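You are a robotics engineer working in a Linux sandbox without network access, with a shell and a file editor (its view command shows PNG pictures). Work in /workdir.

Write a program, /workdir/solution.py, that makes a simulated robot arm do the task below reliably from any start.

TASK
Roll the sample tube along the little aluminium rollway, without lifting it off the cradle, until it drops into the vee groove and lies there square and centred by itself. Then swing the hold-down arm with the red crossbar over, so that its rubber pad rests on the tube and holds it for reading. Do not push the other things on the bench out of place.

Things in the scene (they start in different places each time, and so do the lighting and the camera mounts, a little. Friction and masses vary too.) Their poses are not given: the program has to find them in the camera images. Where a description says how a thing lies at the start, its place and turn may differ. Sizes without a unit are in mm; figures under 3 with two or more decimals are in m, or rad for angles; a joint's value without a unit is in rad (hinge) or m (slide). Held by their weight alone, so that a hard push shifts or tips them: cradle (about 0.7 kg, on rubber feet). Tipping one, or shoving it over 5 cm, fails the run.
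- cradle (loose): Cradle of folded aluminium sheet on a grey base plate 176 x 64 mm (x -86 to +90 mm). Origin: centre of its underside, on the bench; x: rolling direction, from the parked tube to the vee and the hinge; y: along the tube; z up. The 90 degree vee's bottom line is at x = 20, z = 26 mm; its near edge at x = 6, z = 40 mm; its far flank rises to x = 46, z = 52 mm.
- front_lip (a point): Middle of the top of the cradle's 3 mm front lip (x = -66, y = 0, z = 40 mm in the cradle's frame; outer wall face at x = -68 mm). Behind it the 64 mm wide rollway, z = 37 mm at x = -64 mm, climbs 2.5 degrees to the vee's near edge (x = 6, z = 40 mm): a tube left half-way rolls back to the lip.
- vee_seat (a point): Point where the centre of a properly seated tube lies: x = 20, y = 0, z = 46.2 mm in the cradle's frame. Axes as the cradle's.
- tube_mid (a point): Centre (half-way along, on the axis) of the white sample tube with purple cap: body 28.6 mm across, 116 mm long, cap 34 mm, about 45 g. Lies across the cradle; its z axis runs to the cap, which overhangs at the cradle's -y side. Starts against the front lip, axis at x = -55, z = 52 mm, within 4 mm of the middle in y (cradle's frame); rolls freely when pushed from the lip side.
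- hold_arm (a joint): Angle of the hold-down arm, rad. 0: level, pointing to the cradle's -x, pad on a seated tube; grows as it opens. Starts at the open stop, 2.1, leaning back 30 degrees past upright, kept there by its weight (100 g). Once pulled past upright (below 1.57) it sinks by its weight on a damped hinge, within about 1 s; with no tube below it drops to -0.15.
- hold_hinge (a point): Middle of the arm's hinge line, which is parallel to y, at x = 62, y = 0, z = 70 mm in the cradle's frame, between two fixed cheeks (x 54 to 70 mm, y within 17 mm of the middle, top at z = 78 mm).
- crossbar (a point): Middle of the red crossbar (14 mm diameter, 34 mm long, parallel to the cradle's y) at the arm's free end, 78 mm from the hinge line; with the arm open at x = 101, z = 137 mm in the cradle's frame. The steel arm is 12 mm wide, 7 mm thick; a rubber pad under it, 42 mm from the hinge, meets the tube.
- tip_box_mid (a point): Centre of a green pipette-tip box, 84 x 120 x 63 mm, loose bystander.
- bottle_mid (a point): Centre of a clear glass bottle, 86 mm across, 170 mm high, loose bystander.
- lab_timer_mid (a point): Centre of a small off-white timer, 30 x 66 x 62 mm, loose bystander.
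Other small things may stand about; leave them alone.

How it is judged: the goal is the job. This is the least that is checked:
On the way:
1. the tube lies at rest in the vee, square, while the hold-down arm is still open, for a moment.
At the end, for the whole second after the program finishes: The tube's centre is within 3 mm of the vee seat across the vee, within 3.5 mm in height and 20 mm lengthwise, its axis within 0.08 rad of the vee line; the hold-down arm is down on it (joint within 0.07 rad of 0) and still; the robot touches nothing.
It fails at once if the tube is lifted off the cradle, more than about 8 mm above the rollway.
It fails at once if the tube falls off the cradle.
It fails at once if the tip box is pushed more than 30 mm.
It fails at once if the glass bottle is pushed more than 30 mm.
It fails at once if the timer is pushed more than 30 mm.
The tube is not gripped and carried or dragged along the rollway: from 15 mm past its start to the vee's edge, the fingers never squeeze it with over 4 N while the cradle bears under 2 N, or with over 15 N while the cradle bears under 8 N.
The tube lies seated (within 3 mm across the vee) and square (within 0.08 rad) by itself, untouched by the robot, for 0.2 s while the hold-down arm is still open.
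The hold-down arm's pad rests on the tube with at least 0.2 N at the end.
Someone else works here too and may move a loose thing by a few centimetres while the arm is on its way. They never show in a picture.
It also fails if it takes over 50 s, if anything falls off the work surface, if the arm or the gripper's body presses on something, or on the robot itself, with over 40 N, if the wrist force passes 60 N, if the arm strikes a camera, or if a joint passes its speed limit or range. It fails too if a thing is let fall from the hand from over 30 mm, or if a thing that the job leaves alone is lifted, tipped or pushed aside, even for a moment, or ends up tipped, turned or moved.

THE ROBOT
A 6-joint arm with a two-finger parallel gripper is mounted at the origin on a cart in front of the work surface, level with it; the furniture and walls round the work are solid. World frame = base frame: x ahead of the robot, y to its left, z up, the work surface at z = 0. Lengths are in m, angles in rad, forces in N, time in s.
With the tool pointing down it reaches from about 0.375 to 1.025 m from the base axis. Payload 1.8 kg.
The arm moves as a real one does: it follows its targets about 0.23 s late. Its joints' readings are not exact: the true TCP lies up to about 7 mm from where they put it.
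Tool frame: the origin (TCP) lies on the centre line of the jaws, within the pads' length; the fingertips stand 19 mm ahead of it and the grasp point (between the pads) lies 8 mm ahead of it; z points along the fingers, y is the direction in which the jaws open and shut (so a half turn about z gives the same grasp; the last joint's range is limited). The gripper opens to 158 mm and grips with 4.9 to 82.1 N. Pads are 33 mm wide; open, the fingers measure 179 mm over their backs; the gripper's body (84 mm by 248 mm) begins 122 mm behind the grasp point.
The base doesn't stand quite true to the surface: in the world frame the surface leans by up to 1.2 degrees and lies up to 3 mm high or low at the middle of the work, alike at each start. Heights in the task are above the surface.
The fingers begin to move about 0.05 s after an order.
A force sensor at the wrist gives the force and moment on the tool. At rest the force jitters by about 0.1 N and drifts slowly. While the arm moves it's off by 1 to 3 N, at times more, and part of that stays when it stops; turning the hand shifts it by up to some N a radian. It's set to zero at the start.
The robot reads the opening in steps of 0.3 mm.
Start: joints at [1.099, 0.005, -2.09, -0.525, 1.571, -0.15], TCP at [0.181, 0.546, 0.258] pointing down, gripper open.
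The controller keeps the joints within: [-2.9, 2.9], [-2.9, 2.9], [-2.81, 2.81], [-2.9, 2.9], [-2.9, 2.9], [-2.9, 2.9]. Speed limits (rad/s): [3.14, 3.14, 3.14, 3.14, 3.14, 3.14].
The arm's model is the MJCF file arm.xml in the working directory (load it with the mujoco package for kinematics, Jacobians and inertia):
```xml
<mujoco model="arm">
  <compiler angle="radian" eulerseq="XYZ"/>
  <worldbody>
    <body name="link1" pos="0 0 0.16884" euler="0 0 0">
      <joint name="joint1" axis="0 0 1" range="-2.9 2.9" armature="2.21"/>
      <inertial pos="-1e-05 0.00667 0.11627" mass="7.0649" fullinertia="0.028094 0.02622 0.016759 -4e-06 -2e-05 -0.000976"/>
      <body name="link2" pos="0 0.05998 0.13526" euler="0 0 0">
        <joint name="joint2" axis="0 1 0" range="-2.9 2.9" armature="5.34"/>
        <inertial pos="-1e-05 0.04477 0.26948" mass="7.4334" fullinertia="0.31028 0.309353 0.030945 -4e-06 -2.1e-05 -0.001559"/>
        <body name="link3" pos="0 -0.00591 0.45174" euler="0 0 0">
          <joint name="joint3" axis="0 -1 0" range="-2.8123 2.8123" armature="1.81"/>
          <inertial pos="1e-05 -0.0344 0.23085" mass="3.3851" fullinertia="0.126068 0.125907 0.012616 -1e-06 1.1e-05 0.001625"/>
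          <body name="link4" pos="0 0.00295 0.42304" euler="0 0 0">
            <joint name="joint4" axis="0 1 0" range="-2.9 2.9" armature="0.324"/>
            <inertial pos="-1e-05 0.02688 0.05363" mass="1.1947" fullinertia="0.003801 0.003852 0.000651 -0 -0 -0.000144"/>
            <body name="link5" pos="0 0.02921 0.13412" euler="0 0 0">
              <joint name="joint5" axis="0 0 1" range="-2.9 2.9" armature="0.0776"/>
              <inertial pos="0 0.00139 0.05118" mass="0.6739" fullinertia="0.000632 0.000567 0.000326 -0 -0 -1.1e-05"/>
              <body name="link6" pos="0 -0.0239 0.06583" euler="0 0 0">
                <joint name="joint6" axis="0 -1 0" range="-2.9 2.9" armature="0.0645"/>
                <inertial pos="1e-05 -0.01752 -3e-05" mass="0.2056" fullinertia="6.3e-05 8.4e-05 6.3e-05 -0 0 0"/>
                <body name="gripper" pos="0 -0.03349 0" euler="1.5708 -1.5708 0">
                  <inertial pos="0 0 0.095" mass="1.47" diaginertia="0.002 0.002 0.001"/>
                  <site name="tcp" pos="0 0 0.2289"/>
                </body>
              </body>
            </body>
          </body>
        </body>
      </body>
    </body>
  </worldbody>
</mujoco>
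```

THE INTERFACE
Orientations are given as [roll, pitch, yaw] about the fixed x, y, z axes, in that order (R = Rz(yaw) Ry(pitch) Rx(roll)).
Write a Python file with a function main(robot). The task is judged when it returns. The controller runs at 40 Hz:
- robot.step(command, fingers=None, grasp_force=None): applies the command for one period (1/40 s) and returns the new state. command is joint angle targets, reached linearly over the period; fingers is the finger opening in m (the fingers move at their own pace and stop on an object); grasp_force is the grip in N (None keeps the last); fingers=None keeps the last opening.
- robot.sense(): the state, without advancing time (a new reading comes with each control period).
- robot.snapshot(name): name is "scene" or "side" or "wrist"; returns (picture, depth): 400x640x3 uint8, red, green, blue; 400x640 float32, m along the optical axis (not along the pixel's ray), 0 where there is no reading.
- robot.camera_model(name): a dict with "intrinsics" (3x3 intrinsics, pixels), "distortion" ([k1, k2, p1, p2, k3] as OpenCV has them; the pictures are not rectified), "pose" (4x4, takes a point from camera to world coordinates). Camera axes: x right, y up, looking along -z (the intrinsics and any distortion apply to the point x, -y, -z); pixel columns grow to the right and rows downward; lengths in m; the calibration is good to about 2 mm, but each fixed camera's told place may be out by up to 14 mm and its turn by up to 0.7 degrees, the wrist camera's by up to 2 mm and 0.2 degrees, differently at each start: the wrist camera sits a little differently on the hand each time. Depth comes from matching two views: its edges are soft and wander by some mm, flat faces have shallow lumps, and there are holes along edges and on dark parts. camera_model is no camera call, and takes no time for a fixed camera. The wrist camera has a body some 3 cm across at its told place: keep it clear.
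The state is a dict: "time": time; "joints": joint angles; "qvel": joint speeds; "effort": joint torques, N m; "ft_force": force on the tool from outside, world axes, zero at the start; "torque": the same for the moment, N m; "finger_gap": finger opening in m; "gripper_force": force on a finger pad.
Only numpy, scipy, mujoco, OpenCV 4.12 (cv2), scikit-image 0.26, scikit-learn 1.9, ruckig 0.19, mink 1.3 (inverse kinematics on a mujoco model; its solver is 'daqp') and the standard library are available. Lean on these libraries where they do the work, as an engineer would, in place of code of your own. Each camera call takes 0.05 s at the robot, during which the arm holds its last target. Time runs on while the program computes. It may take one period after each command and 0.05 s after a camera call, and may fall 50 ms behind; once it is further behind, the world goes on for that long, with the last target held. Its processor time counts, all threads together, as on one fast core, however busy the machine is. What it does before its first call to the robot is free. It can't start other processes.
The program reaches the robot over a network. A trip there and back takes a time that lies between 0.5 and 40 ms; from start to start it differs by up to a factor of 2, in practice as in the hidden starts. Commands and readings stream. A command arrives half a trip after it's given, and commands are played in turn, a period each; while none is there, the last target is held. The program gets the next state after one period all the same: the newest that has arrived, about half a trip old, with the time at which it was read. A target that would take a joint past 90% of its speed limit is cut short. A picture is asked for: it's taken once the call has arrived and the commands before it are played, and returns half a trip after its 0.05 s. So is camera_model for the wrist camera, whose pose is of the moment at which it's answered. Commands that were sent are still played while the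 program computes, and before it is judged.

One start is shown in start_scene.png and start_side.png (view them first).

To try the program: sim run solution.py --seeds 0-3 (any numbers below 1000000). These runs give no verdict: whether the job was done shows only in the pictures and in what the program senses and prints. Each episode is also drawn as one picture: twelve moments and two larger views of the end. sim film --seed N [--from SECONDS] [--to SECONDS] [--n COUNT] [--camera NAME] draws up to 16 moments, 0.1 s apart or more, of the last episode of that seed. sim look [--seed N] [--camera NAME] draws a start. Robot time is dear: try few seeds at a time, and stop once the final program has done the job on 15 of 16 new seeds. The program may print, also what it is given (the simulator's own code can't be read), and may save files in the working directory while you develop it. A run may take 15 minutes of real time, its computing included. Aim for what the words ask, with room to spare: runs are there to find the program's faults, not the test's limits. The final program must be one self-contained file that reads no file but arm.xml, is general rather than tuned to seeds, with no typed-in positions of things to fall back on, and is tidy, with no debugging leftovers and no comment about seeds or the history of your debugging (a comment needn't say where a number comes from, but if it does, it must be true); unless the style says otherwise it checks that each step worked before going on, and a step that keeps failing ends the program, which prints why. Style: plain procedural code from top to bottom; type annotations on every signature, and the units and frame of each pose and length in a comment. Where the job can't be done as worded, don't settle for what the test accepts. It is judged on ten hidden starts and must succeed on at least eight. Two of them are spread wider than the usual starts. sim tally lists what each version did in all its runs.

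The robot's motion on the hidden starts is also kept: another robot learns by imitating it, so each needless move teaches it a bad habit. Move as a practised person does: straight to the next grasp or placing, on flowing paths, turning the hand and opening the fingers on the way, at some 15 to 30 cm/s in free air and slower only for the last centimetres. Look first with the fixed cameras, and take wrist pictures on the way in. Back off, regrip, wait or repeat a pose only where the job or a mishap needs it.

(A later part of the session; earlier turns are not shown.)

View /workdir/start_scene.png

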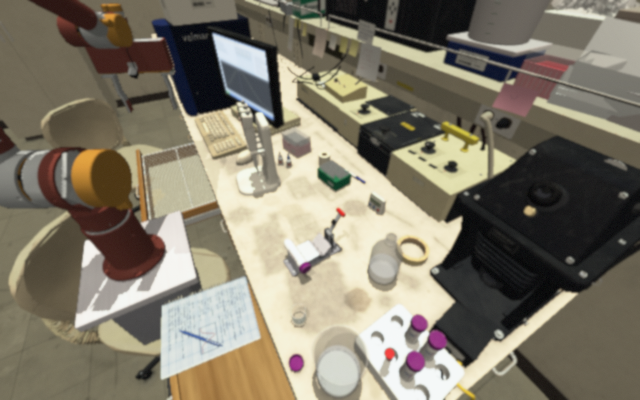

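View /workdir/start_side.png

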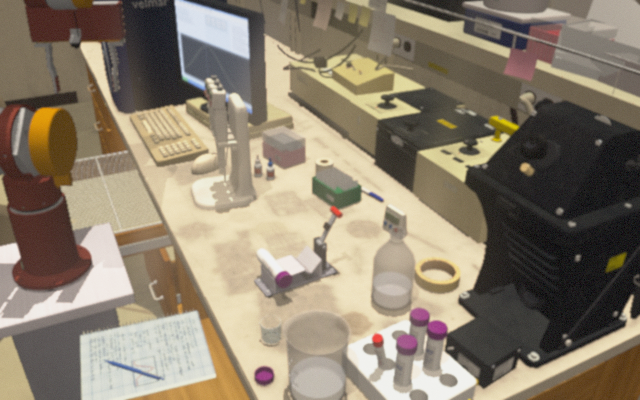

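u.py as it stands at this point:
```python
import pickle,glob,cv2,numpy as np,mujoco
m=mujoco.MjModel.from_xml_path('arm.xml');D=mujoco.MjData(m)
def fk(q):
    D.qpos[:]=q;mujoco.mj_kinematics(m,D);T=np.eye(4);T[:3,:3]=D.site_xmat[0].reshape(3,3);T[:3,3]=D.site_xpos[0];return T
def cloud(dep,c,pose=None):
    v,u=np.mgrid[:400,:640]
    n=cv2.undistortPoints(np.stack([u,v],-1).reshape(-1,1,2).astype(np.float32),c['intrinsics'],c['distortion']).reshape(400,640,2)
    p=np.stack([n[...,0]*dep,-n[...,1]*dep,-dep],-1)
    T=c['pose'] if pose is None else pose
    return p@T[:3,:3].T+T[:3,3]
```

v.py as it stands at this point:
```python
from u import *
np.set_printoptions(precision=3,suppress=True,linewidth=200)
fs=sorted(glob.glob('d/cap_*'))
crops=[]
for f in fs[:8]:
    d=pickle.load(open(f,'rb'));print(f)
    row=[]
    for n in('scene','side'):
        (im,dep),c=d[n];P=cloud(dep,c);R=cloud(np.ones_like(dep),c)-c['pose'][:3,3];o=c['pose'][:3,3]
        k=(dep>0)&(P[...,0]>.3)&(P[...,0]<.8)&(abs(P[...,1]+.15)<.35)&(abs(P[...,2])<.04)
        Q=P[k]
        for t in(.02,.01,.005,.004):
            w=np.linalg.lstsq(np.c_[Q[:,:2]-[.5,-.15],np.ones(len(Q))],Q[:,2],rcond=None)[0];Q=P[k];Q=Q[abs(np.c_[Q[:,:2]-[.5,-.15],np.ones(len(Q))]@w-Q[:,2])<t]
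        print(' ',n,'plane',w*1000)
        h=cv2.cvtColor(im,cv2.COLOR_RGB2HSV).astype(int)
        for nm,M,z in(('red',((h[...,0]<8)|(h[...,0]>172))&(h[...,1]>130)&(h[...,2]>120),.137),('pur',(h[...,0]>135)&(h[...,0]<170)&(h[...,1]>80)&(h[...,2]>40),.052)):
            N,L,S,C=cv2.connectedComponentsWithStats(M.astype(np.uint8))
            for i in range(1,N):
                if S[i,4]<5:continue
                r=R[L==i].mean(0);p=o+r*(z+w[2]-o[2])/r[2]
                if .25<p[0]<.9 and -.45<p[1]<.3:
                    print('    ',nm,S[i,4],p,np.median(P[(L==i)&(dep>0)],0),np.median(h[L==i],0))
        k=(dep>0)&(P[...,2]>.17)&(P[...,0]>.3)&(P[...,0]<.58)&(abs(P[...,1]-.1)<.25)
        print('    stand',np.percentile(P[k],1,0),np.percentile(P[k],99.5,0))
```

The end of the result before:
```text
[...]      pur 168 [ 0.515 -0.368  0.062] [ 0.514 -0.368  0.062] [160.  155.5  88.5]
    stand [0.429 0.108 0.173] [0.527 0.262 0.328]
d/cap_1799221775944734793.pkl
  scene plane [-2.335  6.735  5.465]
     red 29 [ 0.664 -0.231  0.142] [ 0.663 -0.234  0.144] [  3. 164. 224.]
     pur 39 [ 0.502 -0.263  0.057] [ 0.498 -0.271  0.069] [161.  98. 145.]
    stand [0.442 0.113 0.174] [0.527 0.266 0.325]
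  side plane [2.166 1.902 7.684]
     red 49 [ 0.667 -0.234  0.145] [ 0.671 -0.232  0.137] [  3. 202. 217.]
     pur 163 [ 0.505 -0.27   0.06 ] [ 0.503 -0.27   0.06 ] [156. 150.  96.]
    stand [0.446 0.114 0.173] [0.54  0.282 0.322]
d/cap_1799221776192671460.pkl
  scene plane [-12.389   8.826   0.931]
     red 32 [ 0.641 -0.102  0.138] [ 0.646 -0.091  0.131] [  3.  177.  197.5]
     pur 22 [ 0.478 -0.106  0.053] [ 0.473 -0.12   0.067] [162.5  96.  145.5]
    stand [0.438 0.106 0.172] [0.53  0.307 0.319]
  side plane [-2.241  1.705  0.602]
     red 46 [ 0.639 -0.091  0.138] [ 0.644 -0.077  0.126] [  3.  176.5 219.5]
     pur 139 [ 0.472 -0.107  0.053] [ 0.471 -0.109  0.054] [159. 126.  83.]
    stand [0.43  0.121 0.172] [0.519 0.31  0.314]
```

```bash
cd /workdir; cat > v.py <<'E'
from u import *
np.set_printoptions(precision=2,suppress=True,linewidth=220)
fs=sorted(glob.glob('d/cap_*'))
d=pickle.load(open(fs[0],'rb'))
P=np.vstack([cloud(d[n][0][1],d[n][1])[d[n][0][1]>0] for n in('scene','side')])
print('min x (>0.62) by y (rows) and z (cols)');zs=np.arange(.05,.7,.05);print('      ',zs)
for y in np.arange(.2,-.6,-.05):
    r=[]
    for z in zs:
        Q=P[(P[:,0]>.7)&(abs(P[:,1]-y)<.025)&(abs(P[:,2]-z)<.025)]
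        r.append(np.sort(Q[:,0])[3] if len(Q)>3 else 0)
    print('%5.2f '%y,np.array(r))
print('stand min y by x (rows), z')
for x in np.arange(.4,.56,.02):
    r=[]
    for z in zs[:7]:
        Q=P[(P[:,1]>0)&(P[:,1]<.3)&(abs(P[:,0]-x)<.01)&(abs(P[:,2]-z)<.025)]
        r.append(np.sort(Q[:,1])[3] if len(Q)>3 else 0)
    print('%5.2f '%x,np.array(r))
cv2.imwrite('a.png',np.hstack([cv2.resize(d['side'][0][0][0:130,0:160,::-1],None,fx=5,fy=5,interpolation=cv2.INTER_CUBIC),cv2.resize(d['scene'][0][0][0:130,40:200,::-1],None,fx=5,fy=5,interpolation=cv2.INTER_CUBIC)]))
E
python v.py; sim look --seed 0 --camera wrist
```

View /workdir/a.png

```text
min x (>0.62) by y (rows) and z (cols)
       [0.05 0.1  0.15 0.2  0.25 0.3  0.35 0.4  0.45 0.5  0.55 0.6  0.65]
 0.20  [0.75 0.91 0.92 0.99 0.   1.05 1.03 0.89 0.87 0.88 0.93 0.   0.  ]
 0.15  [0.73 0.91 0.92 1.25 0.   1.05 1.04 0.88 0.87 0.88 0.9  0.   0.  ]
 0.10  [0.71 0.9  0.9  1.25 0.   1.05 0.88 0.87 0.87 0.87 0.89 0.   0.  ]
 0.05  [0.7  0.9  0.9  0.95 0.   1.05 1.04 0.86 0.87 0.88 0.89 0.   0.  ]
 0.00  [0.7  0.9  0.9  0.94 0.   1.06 1.05 0.87 0.87 0.88 0.94 0.   0.  ]
-0.05  [0.73 0.89 0.91 1.24 1.13 1.05 1.04 1.   0.87 0.88 0.94 0.   0.  ]
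-0.10  [0.8  0.88 0.88 1.11 0.   1.05 1.03 0.9  0.87 0.88 0.94 0.   0.  ]
-0.15  [0.77 0.89 0.88 1.01 1.17 1.05 1.02 0.89 0.87 0.88 0.94 0.   0.  ]
-0.20  [0.76 0.89 0.89 1.01 1.17 1.06 1.01 0.89 0.87 0.88 0.92 0.   0.  ]
-0.25  [0.71 0.89 0.89 1.01 1.09 1.05 1.03 0.89 0.87 0.88 0.92 0.92 0.  ]
-0.30  [0.88 0.89 0.88 0.99 1.06 1.02 1.02 0.89 0.87 0.88 0.92 0.92 0.  ]
-0.35  [0.78 0.88 0.87 1.06 0.93 1.   1.   0.89 0.87 0.88 0.92 0.93 0.  ]
-0.40  [0.7  0.87 0.84 0.88 1.04 1.05 0.96 0.89 0.87 0.87 0.91 1.06 0.  ]
-0.45  [0.8  0.82 0.81 0.79 0.74 0.74 0.88 0.88 0.87 0.87 0.91 1.01 0.  ]
-0.50  [0.78 0.79 0.79 0.76 0.73 0.72 0.75 0.79 0.87 0.88 0.9  1.01 0.  ]
-0.55  [0.83 0.81 0.79 0.76 0.72 0.72 0.75 0.76 0.83 0.88 0.91 0.   0.  ]
stand min y by x (rows), z
 0.40  [0.12 0.   0.   0.   0.   0.   0.  ]
 0.42  [0.11 0.   0.   0.   0.   0.   0.  ]
 0.44  [0.11 0.   0.12 0.11 0.12 0.11 0.  ]
 0.46  [0.1  0.16 0.12 0.11 0.11 0.11 0.12]
 0.48  [0.1  0.11 0.11 0.11 0.13 0.13 0.21]
 0.50  [0.1  0.1  0.11 0.11 0.11 0.12 0.  ]
 0.52  [0.1  0.11 0.11 0.11 0.11 0.12 0.  ]
 0.54  [0.13 0.   0.19 0.   0.17 0.   0.  ]
 0.56  [0.22 0.   0.23 0.   0.   0.   0.  ]
picture: /workdir/pics/look_1.png
```

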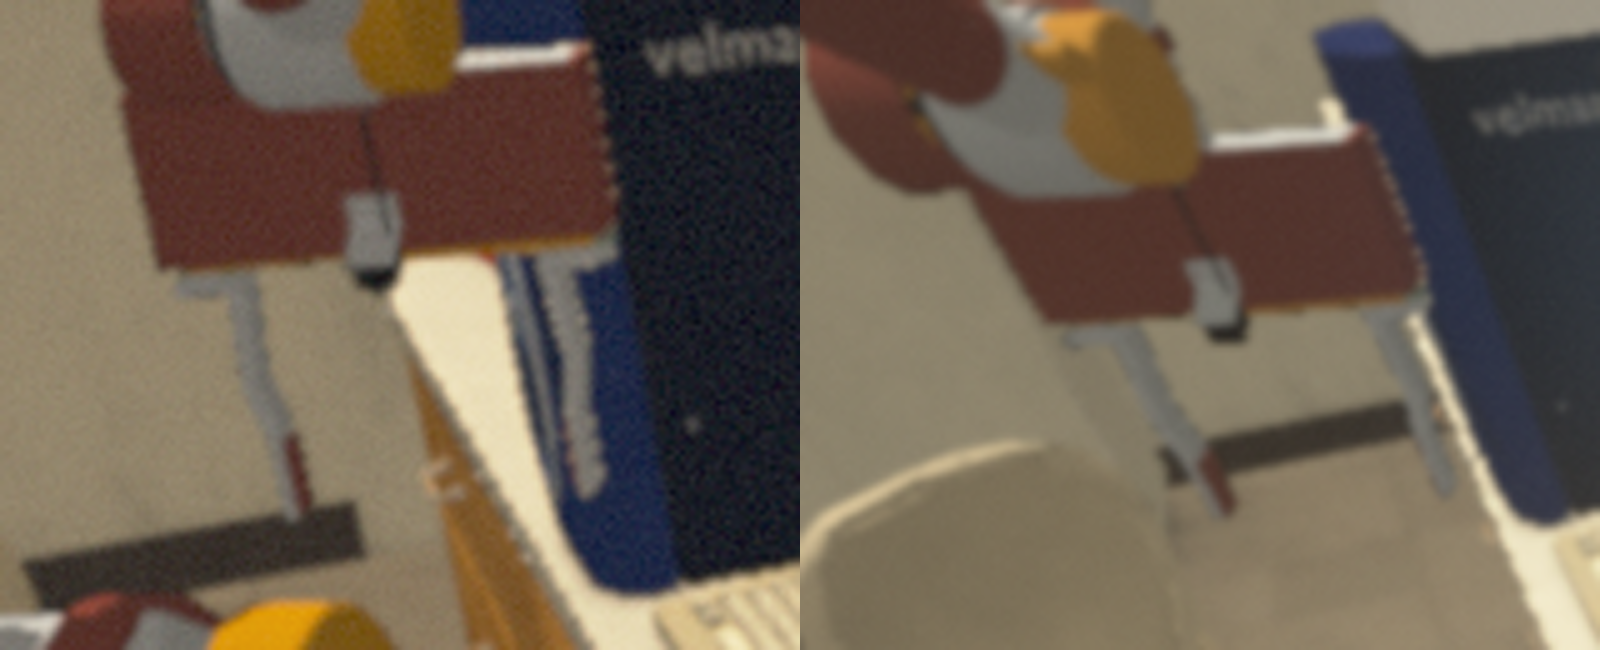

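```bash
cd /workdir; cat > probe.py <<'E'
import numpy as np, pickle, time, cv2, mujoco, mink
from scipy.spatial.transform import Rotation as Rot
M=mujoco.MjModel.from_xml_path('arm.xml');CF=mink.Configuration(M)
TK=mink.FrameTask('tcp','site',1.0,1.0)
def fk(q):
    CF.update(q);return CF.get_transform_frame_to_world('tcp','site').as_matrix()
def ik(p,yaw,q):
    T=np.eye(4);T[:3,:3]=Rot.from_euler('xyz',[np.pi,0,yaw]).as_matrix();T[:3,3]=p
    CF.update(q);TK.set_target(mink.SE3.from_matrix(T))
    for _ in range(3):CF.integrate_inplace(mink.solve_ik(CF,[TK],1.0,'daqp',1e-6),1.0)
    return CF.q.copy()
def main(robot):
    (im,dep),c=robot.snapshot('scene'),robot.camera_model('scene')
    h=cv2.cvtColor(im,cv2.COLOR_RGB2HSV).astype(int);o=c['pose'][:3,3];f={}
    for nm,K,z in(('red',((h[...,0]<8)|(h[...,0]>172))&(h[...,1]>130)&(h[...,2]>120),.137),('pur',(h[...,0]>135)&(h[...,0]<170)&(h[...,1]>80)&(h[...,2]>40),.052)):
        N,L,S,C=cv2.connectedComponentsWithStats(K.astype(np.uint8))
        for i in range(1,N):
            n=cv2.undistortPoints(C[i].reshape(1,1,2),c['intrinsics'],c['distortion']).ravel();r=c['pose'][:3,:3]@[n[0],-n[1],-1];p=o+r*(z-o[2])/r[2]
            if S[i,4]>12 and .35<p[0]<.8 and -.42<p[1]<.05:f[nm]=p
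    d=f['red']-f['pur'];yaw=np.arctan2(d[1],d[0])-np.arctan2(52,156)
    R=Rot.from_euler('z',yaw).as_matrix();org=f['red']-R@[.101,0,.137]
    print(org,yaw)
    s=robot.sense();q=s['joints'];T=fk(q);cur=np.r_[T[:3,3],np.arctan2(T[1,0],T[0,0])]
    log=[];pics=[]
    def snap():
        a=robot.sense();i=robot.snapshot('wrist');b=robot.sense();c=robot.camera_model('wrist');e=robot.sense();pics.append((i,c,a,b,e))
    def go(g,n,via=None):
        nonlocal q,cur
        for t in np.linspace(0,1,n+1)[1:]:
            u=t*t*(3-2*t);x=cur+(g-cur)*u if via is None else (1-u)**2*cur+2*u*(1-u)*via+u*u*g
            q=ik(x[:3],x[3],q);log.append((q,robot.step(q,fingers=0.0,grasp_force=10)))
        cur=g
    W=lambda x,y,z:np.r_[org+R@[x,y,z],yaw-np.pi/2]
    go(W(-.09,0,.22),130,np.array([.33,.05,.40,0]));snap();go(cur,25);snap()
    go(W(-.09,0,.12),25);snap();go(cur,25);snap()
    go(W(-.01,0,.15),25);snap();go(cur,25);snap()
    pickle.dump(dict(log=log,pics=pics,org=org,yaw=yaw),open(f'/workdir/d/probe_{time.time_ns()}.pkl','wb'))
E
sim run probe.py --seeds 0,5
cat > v.py <<'E'
from u import *
np.set_printoptions(precision=4,suppress=True,linewidth=220)
fs=sorted(glob.glob('d/probe_*'))
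for f in fs:
    d=pickle.load(open(f,'rb'))
    for i in list(range(0,len(d['log']),12))+[154,204,254]:
        q,s=d['log'][i];print(i,round(s['time'],3),s['joints']-q,(fk(s['joints'])-fk(q))[:3,3]*1000,round(s['finger_gap'],4),s['ft_force'].round(1))
    for (im,dep),c,a,b,e in d['pics']:print(a['time'],b['time'],e['time'],(c['pose']-fk(e['joints'])@np.linalg.inv(fk(d['pics'][1][4]['joints']))@d['pics'][1][1]['pose'])[:3,3])
cv2.imwrite('a.png',np.vstack([np.hstack([d['pics'][k][0][0][:,:,::-1],d['pics'][k+1][0][0][:,:,::-1],cv2.applyColorMap(np.uint8(np.clip((d['pics'][k+1][0][1]-.15)/.35*255,0,255)),cv2.COLORMAP_TURBO)]) for k in(0,2,4)]))
E
python v.py
```

View /workdir/a.png

```text
seed 0: ran (8.4 s)
  peaks (forces smoothed over 0.04 s; joint_speed as a share of its limit): {'wrist_N': 2.06, 'joint_speed': 0.34}
  printed:
    [ 4.99186607e-01 -1.64413241e-01  2.77555756e-17] 0.03523582224329491
seed 5: ran (8.35 s)
  peaks (forces smoothed over 0.04 s; joint_speed as a share of its limit): {'wrist_N': 2.46, 'joint_speed': 0.4}
  printed:
    [ 5.64686250e-01 -2.99681423e-01 -2.77555756e-17] 0.2749439139213971
seed 0 drawn, picture: /workdir/pics/film_10_0.png
seed 5 drawn, picture: /workdir/pics/film_10_5.png
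2 run
0 0.092 [ 0.0003  0.0048  0.0112  0.0182  0.0001 -0.0002] [-0.1158  0.191  -0.0586] 0.1579 [ 0.  -0.2  0.2]
12 0.392 [ 0.0336  0.0575  0.0391 -0.0127  0.0007 -0.0285] [-8.303  24.3084 -7.1652] 0.0959 [-1.6  0.7  0.2]
24 0.692 [ 0.0817  0.1193  0.0639 -0.0608  0.0004 -0.0584] [-15.3603  53.8095 -11.8318] 0.0078 [-1.2  1.2 -0.4]
36 0.992 [ 0.1418  0.1569  0.0635 -0.1007  0.0003 -0.0663] [-20.5091  73.8042 -12.4286] 0.0003 [ 0.3  0.8 -0.7]
48 1.292 [ 0.2095  0.1459  0.0415 -0.1142  0.0002 -0.0514] [-22.7429  83.571   -7.9247] 0.0003 [-0.2 -1.2 -0.1]
60 1.592 [ 0.2559  0.0807  0.0206 -0.0724  0.0001 -0.0403] [-22.6229  84.3738  -0.134 ] 0.0003 [1.2 0.1 1.2]
72 1.892 [ 0.2414 -0.0081  0.0128  0.0072 -0.0001 -0.0695] [-21.0106  78.2302   9.1611] 0.0003 [ 4.3 -2.4  0.8]
84 2.192 [ 0.1791 -0.0833  0.011   0.0833 -0.0004 -0.1245] [-20.7685  67.1294  18.3685] 0.0003 [ 1.  -3.7 -0. ]
96 2.492 [ 0.1147 -0.1141  0.0076  0.1121 -0.0002 -0.1591] [-17.0008  53.0385  24.2818] 0.0003 [ 0.3 -4.4 -0.6]
108 2.792 [ 0.0668 -0.1095  0.0037  0.1051 -0.0002 -0.152 ] [-12.4122  37.2379  24.8524] 0.0003 [ 1.9 -4.7 -1.4]
120 3.092 [ 0.0334 -0.0776  0.0011  0.0718 -0.0002 -0.1044] [-7.3258 21.1447 18.9712] 0.0003 [ 1.  -3.6  0.4]
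132 3.5 [ 0.0032 -0.0131  0.0004  0.0096 -0.0001 -0.0118] [-0.6954  2.0988  3.9645] 0.0003 [ 0.6 -5.2 -0.8]
144 3.8 [ 0.0005 -0.0017  0.0002  0.001  -0.0001 -0.0008] [0.016  0.2268 0.6049] 0.0003 [ 0.2 -5.4 -0.1]
156 4.208 [ 0.0001 -0.0035  0.0029  0.0064 -0.     -0.    ] [0.0037 0.0138 1.8524] 0.0003 [-0.  -5.4 -0.1]
168 4.508 [ 0.0002 -0.1061  0.0645  0.1662 -0.      0.    ] [ 1.394  -0.841  46.3435] 0.0003 [ 0.5 -5.3  0.6]
180 4.917 [-0.0002 -0.0361  0.0149  0.0562 -0.0001  0.    ] [-0.2965  0.0693 11.0887] 0.0003 [ 0.5 -5.3 -1.1]
192 5.217 [ 0.     -0.0026  0.0023  0.004  -0.      0.    ] [ 0.6207 -0.4077  1.2914] 0.0003 [ 0.2 -5.7  0.2]
204 5.517 [ 0.     -0.0007  0.0004  0.0002 -0.      0.    ] [ 0.2598 -0.1692  0.4322] 0.0003 [-0.3 -5.6  0.2]
216 5.925 [-0.0438 -0.0285 -0.0832 -0.0529 -0.0007 -0.0378] [-34.636   -1.9342 -13.8111] 0.0003 [-1.1 -5.4  0. ]
228 6.225 [-0.038  -0.0303 -0.0779 -0.0503  0.0001 -0.0325] [-31.0985  -4.0326 -11.6557] 0.0003 [-0.8 -6.7  0.4]
240 6.633 [-0.0029 -0.0008 -0.0045 -0.0031  0.     -0.0013] [-1.9664 -0.5807 -1.1018] 0.0003 [-0.1 -5.2  0. ]
252 6.933 [-0.0002 -0.0002 -0.0007 -0.0004 -0.     -0.0001] [-0.2957  0.0477 -0.1674] 0.0003 [ 0.  -5.3  0.1]
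154 4.05 [ 0.0002 -0.0003  0.0001  0.0002 -0.     -0.0001] [0.0186 0.0552 0.1133] 0.0003 [ 0.  -5.4 -0.2]
204 5.517 [ 0.     -0.0007  0.0004  0.0002 -0.      0.    ] [ 0.2598 -0.1692  0.4322] 0.0003 [-0.3 -5.6  0.2]
254 6.983 [-0.0001 -0.0002 -0.0005 -0.0003 -0.     -0.    ] [-0.2138  0.0587 -0.1202] 0.0003 [-0.1 -5.2  0.1]
3.3167 3.4 3.425 [0.     0.0003 0.0003]
4.05 4.125 4.1583 [-0.  0.  0.]
4.7833 4.8667 4.8917 [-0. -0. -0.]
5.5167 5.6 5.625 [ 0. -0.  0.]
6.25 6.3333 6.3583 [-0.0009 -0.     -0.0003]
6.9833 7.0583 7.0917 [-0. -0. -0.]
0 0.092 [ 0.0003  0.0048  0.0112  0.0182  0.0001 -0.0002] [-0.1182  0.1934 -0.0561] 0.1579 [ 0.3 -0.2 -0.3]
12 0.392 [ 0.0338  0.0577  0.0393 -0.0127  0.0007 -0.0282] [-8.3601 24.4201 -7.1713] 0.0959 [-1.   1.1  0.5]
24 0.692 [ 0.0839  0.1214  0.0655 -0.0614  0.0005 -0.0544] [-15.8538  54.9425 -11.8278] 0.0078 [ 0.8 -0.8 -0.2]
36 0.992 [ 0.1517  0.163   0.0664 -0.1039  0.0004 -0.0508] [-22.0763  77.5583 -12.3775] 0.0003 [-2.7  2.4  2.1]
48 1.292 [ 0.237   0.1512  0.0422 -0.1188  0.0003 -0.0122] [-25.9093  91.5282  -7.7956] 0.0003 [1.  1.3 0.5]
60 1.592 [ 0.3004  0.0653  0.0151 -0.063   0.0001  0.0271] [-27.6286  97.6162  -0.0176] 0.0003 [ 1.3  1.7 -0.3]
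72 1.892 [ 0.2764 -0.0602 -0.0042  0.0426  0.0001 -0.0036] [-28.2006  96.8675   9.2523] 0.0003 [ 1.5 -0.8  0.1]
84 2.192 [ 0.192  -0.1566 -0.034   0.1198 -0.0001 -0.0785] [-31.9362  90.8502  14.3991] 0.0003 [ 1.5 -0.6 -0.5]
96 2.492 [ 0.1157 -0.1796 -0.056   0.122  -0.0001 -0.1233] [-28.6321  77.9646  21.3881] 0.0003 [ 1.5 -2.9 -0.1]
108 2.792 [ 0.0652 -0.1522 -0.0638  0.0889 -0.0002 -0.1229] [-23.3218  59.6813  22.1196] 0.0003 [ 3.1 -1.6  0.4]
120 3.092 [ 0.0321 -0.0975 -0.0498  0.0499 -0.0002 -0.085 ] [-15.6361  36.9464  15.8059] 0.0003 [ 1.1 -2.3 -0.1]
132 3.492 [ 0.0032 -0.013  -0.0076  0.0065 -0.0002 -0.0102] [-2.5471  4.7514  2.0121] 0.0003 [ 0.5 -2.6 -0.6]
144 3.792 [ 0.0006 -0.0017 -0.0009  0.0007 -0.0001 -0.0007] [-0.2271  0.659   0.3129] 0.0003 [ 1.5 -2.  -0.3]
156 4.192 [ 0.0001 -0.0029  0.0022  0.0052 -0.     -0.    ] [-0.0204  0.065   1.8342] 0.0003 [ 1.2 -1.7  0.2]
168 4.492 [ 0.0001 -0.0818  0.0552  0.1245 -0.0001  0.    ] [ 3.9892 -3.5999 50.383 ] 0.0003 [ 0.9 -1.4  2.8]
180 4.892 [-0.0001 -0.0262  0.0159  0.0425 -0.0001  0.    ] [ 1.5967 -1.6176 13.8934] 0.0003 [ 0.4 -0.3 -2.7]
192 5.192 [ 0.     -0.0022  0.0033  0.0029 -0.      0.    ] [ 1.1918 -1.0848  2.193 ] 0.0003 [ 1.5 -1.6 -0. ]
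204 5.492 [ 0.     -0.0006  0.0006  0.0001 -0.      0.    ] [ 0.3436 -0.2986  0.6126] 0.0003 [ 1.4 -1.7 -0.3]
216 5.892 [-0.0509 -0.0113 -0.0669 -0.0544 -0.0011 -0.0438] [-34.1093 -10.15   -13.8219] 0.0003 [-1.  -2.6 -0.9]
228 6.192 [-0.0432 -0.0158 -0.0633 -0.0501  0.0001 -0.0399] [-29.7207 -10.6064 -11.3156] 0.0003 [ 1.5 -3.1 -0.3]
240 6.592 [-0.0021 -0.0004 -0.0037 -0.0025  0.0001 -0.0017] [-1.7369 -0.3515 -1.0672] 0.0003 [ 1.3 -1.4  0. ]
252 6.892 [-0.0004 -0.0001 -0.0006 -0.0002 -0.     -0.0001] [-0.3344 -0.0713 -0.195 ] 0.0003 [ 1.3 -1.7 -0.2]
154 4.042 [ 0.0002 -0.0004 -0.0002  0.0002 -0.     -0.0001] [-0.0277  0.1734  0.0702] 0.0003 [ 1.4 -1.9  0.3]
204 5.492 [ 0.     -0.0006  0.0006  0.0001 -0.      0.    ] [ 0.3436 -0.2986  0.6126] 0.0003 [ 1.4 -1.7 -0.3]
254 6.942 [-0.0003 -0.0001 -0.0004 -0.0002 -0.     -0.    ] [-0.2579 -0.0609 -0.143 ] 0.0003 [ 1.3 -1.8 -0.2]
3.3167 3.3917 3.4167 [-0.0001  0.0006  0.0002]
4.0417 4.1167 4.1417 [ 0. -0.  0.]
4.7667 4.8417 4.8667 [ 0.     -0.      0.0013]
5.4917 5.5667 5.5917 [ 0. -0.  0.]
6.2167 6.2917 6.3167 [-0.0009 -0.0003 -0.0004]
6.9417 7.0167 7.0417 [-0. -0. -0.]
```

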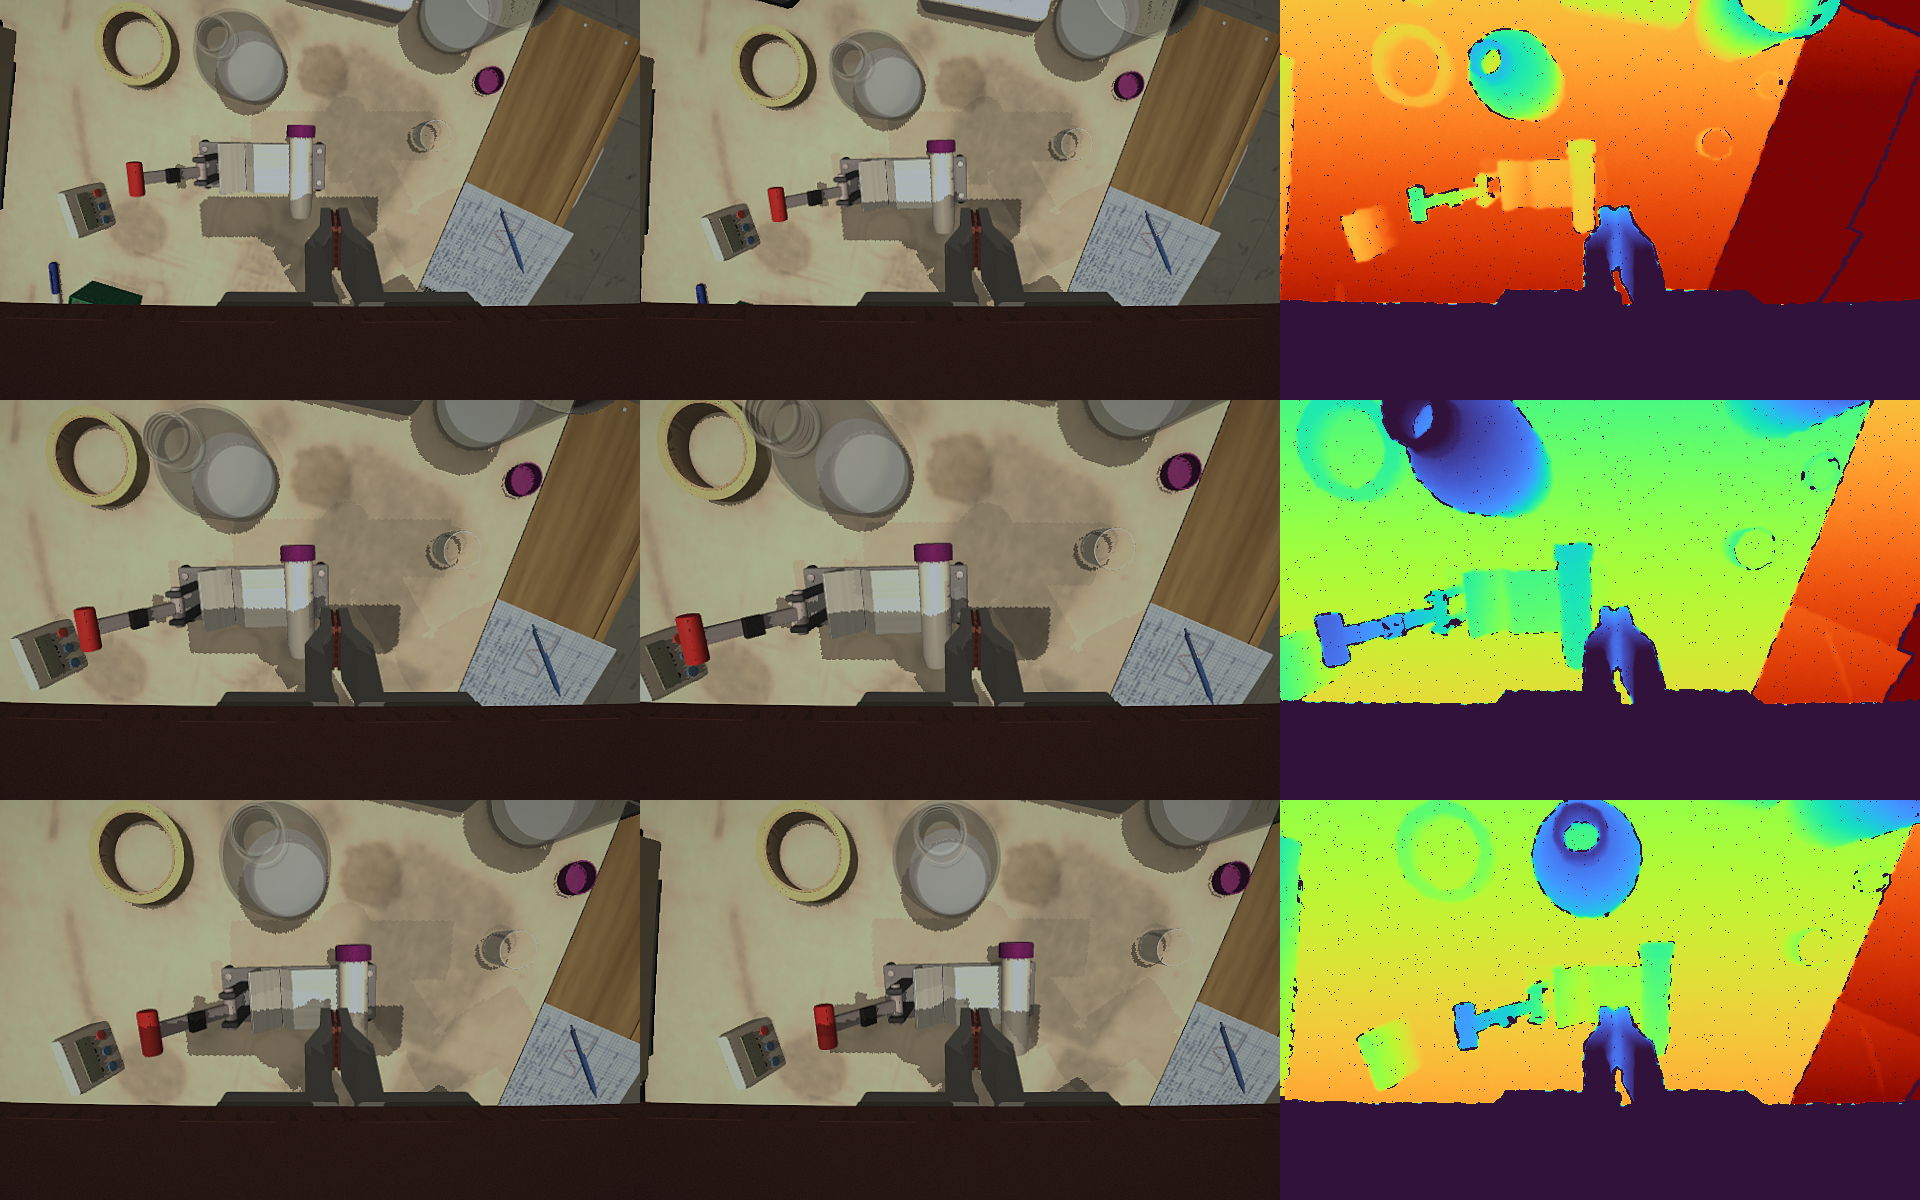

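```bash
cd /workdir; cat > v.py <<'E'
from u import *
from scipy.optimize import least_squares
from scipy.spatial.transform import Rotation as Rot
np.set_printoptions(precision=2,suppress=True,linewidth=220)
fs=sorted(glob.glob('d/probe_*'))
out=[]
for f in fs:
    d=pickle.load(open(f,'rb'));R=Rot.from_euler('z',d['yaw']).as_matrix()
    for k,((im,dep),c,a,b,e) in enumerate(d['pics']):
        P=(cloud(dep,c)-d['org'])@R*1000;ok=dep>0
        Pt=cloud(dep,c,np.linalg.inv(fk(e['joints']))@c['pose'])*1000
        ok&=Pt[...,2]>30
        K=ok&(abs(P[...,0])<150)&(abs(P[...,1])<130)&(abs(P[...,2])<20);Q=P[K];A=np.c_[Q[:,:2],np.ones(len(Q))];s=np.ones(len(Q),bool)
        for t in(8,4,2,1.5):
            w=np.linalg.lstsq(A[s],Q[s,2],rcond=None)[0];s=abs(A@w-Q[:,2])<t
        n=np.r_[-w[:2],1];n/=np.linalg.norm(n);x=np.cross([0,1,0],n);x/=np.linalg.norm(x);P=(P-[0,0,w[2]])@np.c_[x,np.cross(n,x),n]
        Q=P[ok&(abs(P[...,0]+55)<28)&(abs(P[...,1])<35)&(P[...,2]>56)&(P[...,2]<75)]
        r=least_squares(lambda p:np.hypot(Q[:,0]-p[0]-p[2]*Q[:,1],Q[:,2]-p[1])-14.3,[-55,52,0],loss='soft_l1',f_scale=.5).x
        h=cv2.cvtColor(im,cv2.COLOR_RGB2HSV).astype(int)
        red=((h[...,0]<8)|(h[...,0]>172))&(h[...,1]>150)&(h[...,2]>60)&(dep>0)&(P[...,2]>110)&(P[...,0]>60)
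        pur=(h[...,0]>135)&(h[...,0]<170)&(h[...,1]>80)&ok&(abs(P[...,0]+55)<40)&(abs(P[...,1]+50)<40)
        o=((c['pose'][:3,3]-d['org'])@R*1000-[0,0,w[2]])@np.c_[x,np.cross(n,x),n]
        def hit(M,z):
            p=P[M]-o;return (o+p*((z-o[2])/p[:,2:])).mean(0)
        print(k,'plane',w*[1000,1000,1],'tube',r*[1,1,1000],'red',np.median(P[red],0),hit(red,137),'pur',np.median(P[pur],0),hit(pur,52))
        if k in(1,3):
            I=np.zeros((480,900,3),np.uint8);K=(dep>0)&(abs(P[...,1]-0)<22)&(abs(P[...,0])<149)&(P[...,2]>-9)&(P[...,2]<150)
            I[(450-P[K,2]*3).astype(int),(450+P[K,0]*3).astype(int)]=np.clip(im[K][:,::-1]*1.5+30,0,255);out.append(I)
    (im,dep)=d['pics'][1][0]
    Pt=cloud(dep,d['pics'][1][1],np.linalg.inv(fk(d['pics'][1][4]['joints']))@d['pics'][1][1]['pose'])*1000
    Q=Pt[(dep>0)&(dep<.26)&(abs(Pt[...,1])<30)&(abs(Pt[...,0])<25)]
    for z in range(-60,25,5):
        S=Q[(Q[:,2]>z)&(Q[:,2]<z+5)]
        if len(S):print(z,np.percentile(S[:,0],[50,98]),np.percentile(S[:,1],[1,99]))
d0=pickle.load(open(sorted(glob.glob('d/cap*'))[0],'rb'))
z=lambda a:cv2.resize(np.clip(a[:,:,::-1]*2.0,0,255).astype(np.uint8),(900,480),interpolation=cv2.INTER_CUBIC)
cv2.imwrite('a.png',np.vstack([np.hstack(out[:2]),np.hstack(out[2:]),np.hstack([z(im[195:275,260:410]),z(d0['wrist'][0][0][200:280,400:550])])]))
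E
python v.py
```

View /workdir/a.png

```text
0 plane [ 2.4  -0.2   1.95] tube [-57.23  51.8  -57.44] red [ 98.34 -15.51 142.7 ] [101.96 -14.37 137.  ] pur [-53.99 -71.06  66.11] [-53.29 -70.93  52.  ]
1 plane [ 2.52 -0.48  4.66] tube [-57.99  51.88 -76.34] red [ 97.72  -7.31 142.18] [100.88  -6.37 137.  ] pur [-54.29 -67.    66.34] [-53.4  -66.78  52.  ]
2 plane [ 0.15  1.67 -9.71] tube [-59.66  51.7  -59.01] red [ 95.59  -8.42 142.13] [100.14  -6.57 137.  ] pur [-55.84 -66.59  66.33] [-54.62 -65.97  52.  ]
3 plane [2.27 0.46 4.08] tube [-58.91  51.73 -71.51] red [ 96.2   -9.23 141.89] [101.15  -7.4  137.  ] pur [-55.26 -67.1   66.06] [-53.74 -66.7   52.  ]
4 plane [3.27 0.48 7.65] tube [-48.09  51.86 -63.37] red [107.05  -9.4  143.01] [111.    -7.41 137.  ] pur [-42.62 -67.44  66.21] [-43.82 -66.68  52.  ]
5 plane [2.96 0.7  3.85] tube [-57.91  51.86 -57.26] red [ 97.82  -8.75 143.07] [100.88  -6.91 137.  ] pur [-51.13 -66.84  66.35] [-53.87 -66.62  52.  ]
-60 [13.23 16.71] [-16.66  21.48]
-55 [12.11 16.51] [-16.96  18.88]
-50 [11.01 16.92] [-17.25  16.32]
-45 [11.18 16.91] [-17.48  15.45]
-40 [13.54 16.9 ] [-15.18  16.26]
-35 [ 9.31 16.51] [-18.34  23.35]
-30 [ 5.04 16.52] [-12.38  10.54]
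-25 [14.19 17.09] [-15.82  10.85]
-20 [15.83 17.35] [-19.09  12.45]
-15 [16.25 17.1 ] [-11.73  14.98]
-10 [15.97 17.  ] [-13.54  10.49]
-5 [15.86 16.85] [-7.96 15.77]
0 [16.2  16.86] [-21.22  10.77]
5 [16.07 17.14] [-21.5   14.42]
10 [14.52 16.58] [-13.25  14.6 ]
15 [14.08 16.09] [-22.07  11.48]
20 [13.82 14.32] [-7.68 14.21]
0 plane [-1.63 -2.79  1.75] tube [-56.65  51.5  -11.58] red [ 97.76 -16.7  142.52] [101.2  -15.73 137.  ] pur [-57.51 -65.21  65.69] [-55.88 -65.14  52.  ]
1 plane [-1.97 -2.08  3.7 ] tube [-57.66  51.63  -4.74] red [ 97.36  -7.44 141.58] [100.46  -6.48 137.  ] pur [-57.44 -58.91  65.82] [-55.82 -58.14  52.  ]
2 plane [-2.87  0.53 -8.59] tube [-58.1   51.61 -22.57] red [ 95.52  -6.99 142.03] [100.1   -5.55 137.  ] pur [-57.46 -58.01  66.01] [-56.51 -57.15  52.  ]
3 plane [-2.   -0.94  2.84] tube [-57.47  51.57 -21.41] red [ 95.85  -7.65 141.92] [101.13  -5.73 137.  ] pur [-57.55 -58.7   66.3 ] [-55.59 -57.74  52.  ]
4 plane [-0.71 -1.13  6.48] tube [-47.38  51.82 -27.42] red [106.66  -7.79 142.75] [110.34  -5.6  137.  ] pur [-44.87 -58.34  66.14] [-46.2  -57.46  52.  ]
5 plane [-0.94 -1.    3.15] tube [-56.54  51.55 -25.52] red [ 98.14  -8.64 142.85] [101.08  -6.44 137.  ] pur [-52.83 -58.67  65.84] [-55.39 -57.94  52.  ]
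-60 [16.1  19.59] [-16.13  19.78]
-55 [14.5  19.39] [-16.15  18.06]
-50 [13.44 19.27] [-16.82  22.3 ]
-45 [14.13 19.51] [-15.86  13.67]
-40 [13.76 19.72] [-15.21  20.3 ]
-35 [13.06 19.7 ] [-17.41  21.25]
-30 [ 8.03 19.37] [-10.52  10.64]
-25 [11.85 19.54] [-13.78  14.58]
-20 [18.01 19.63] [-13.8   26.27]
-15 [18.69 20.28] [-14.67  16.66]
-10 [18.45 20.56] [-9.96 14.84]
-5 [18.58 20.74] [-11.97  16.67]
0 [19.06 20.24] [-8.44 14.88]
5 [19.01 20.17] [-8.47 12.48]
10 [18.97 19.85] [-9.24 12.38]
15 [15.73 18.18] [-9.34 11.82]
20 [15.75 17.9 ] [-15.68  11.66]
```

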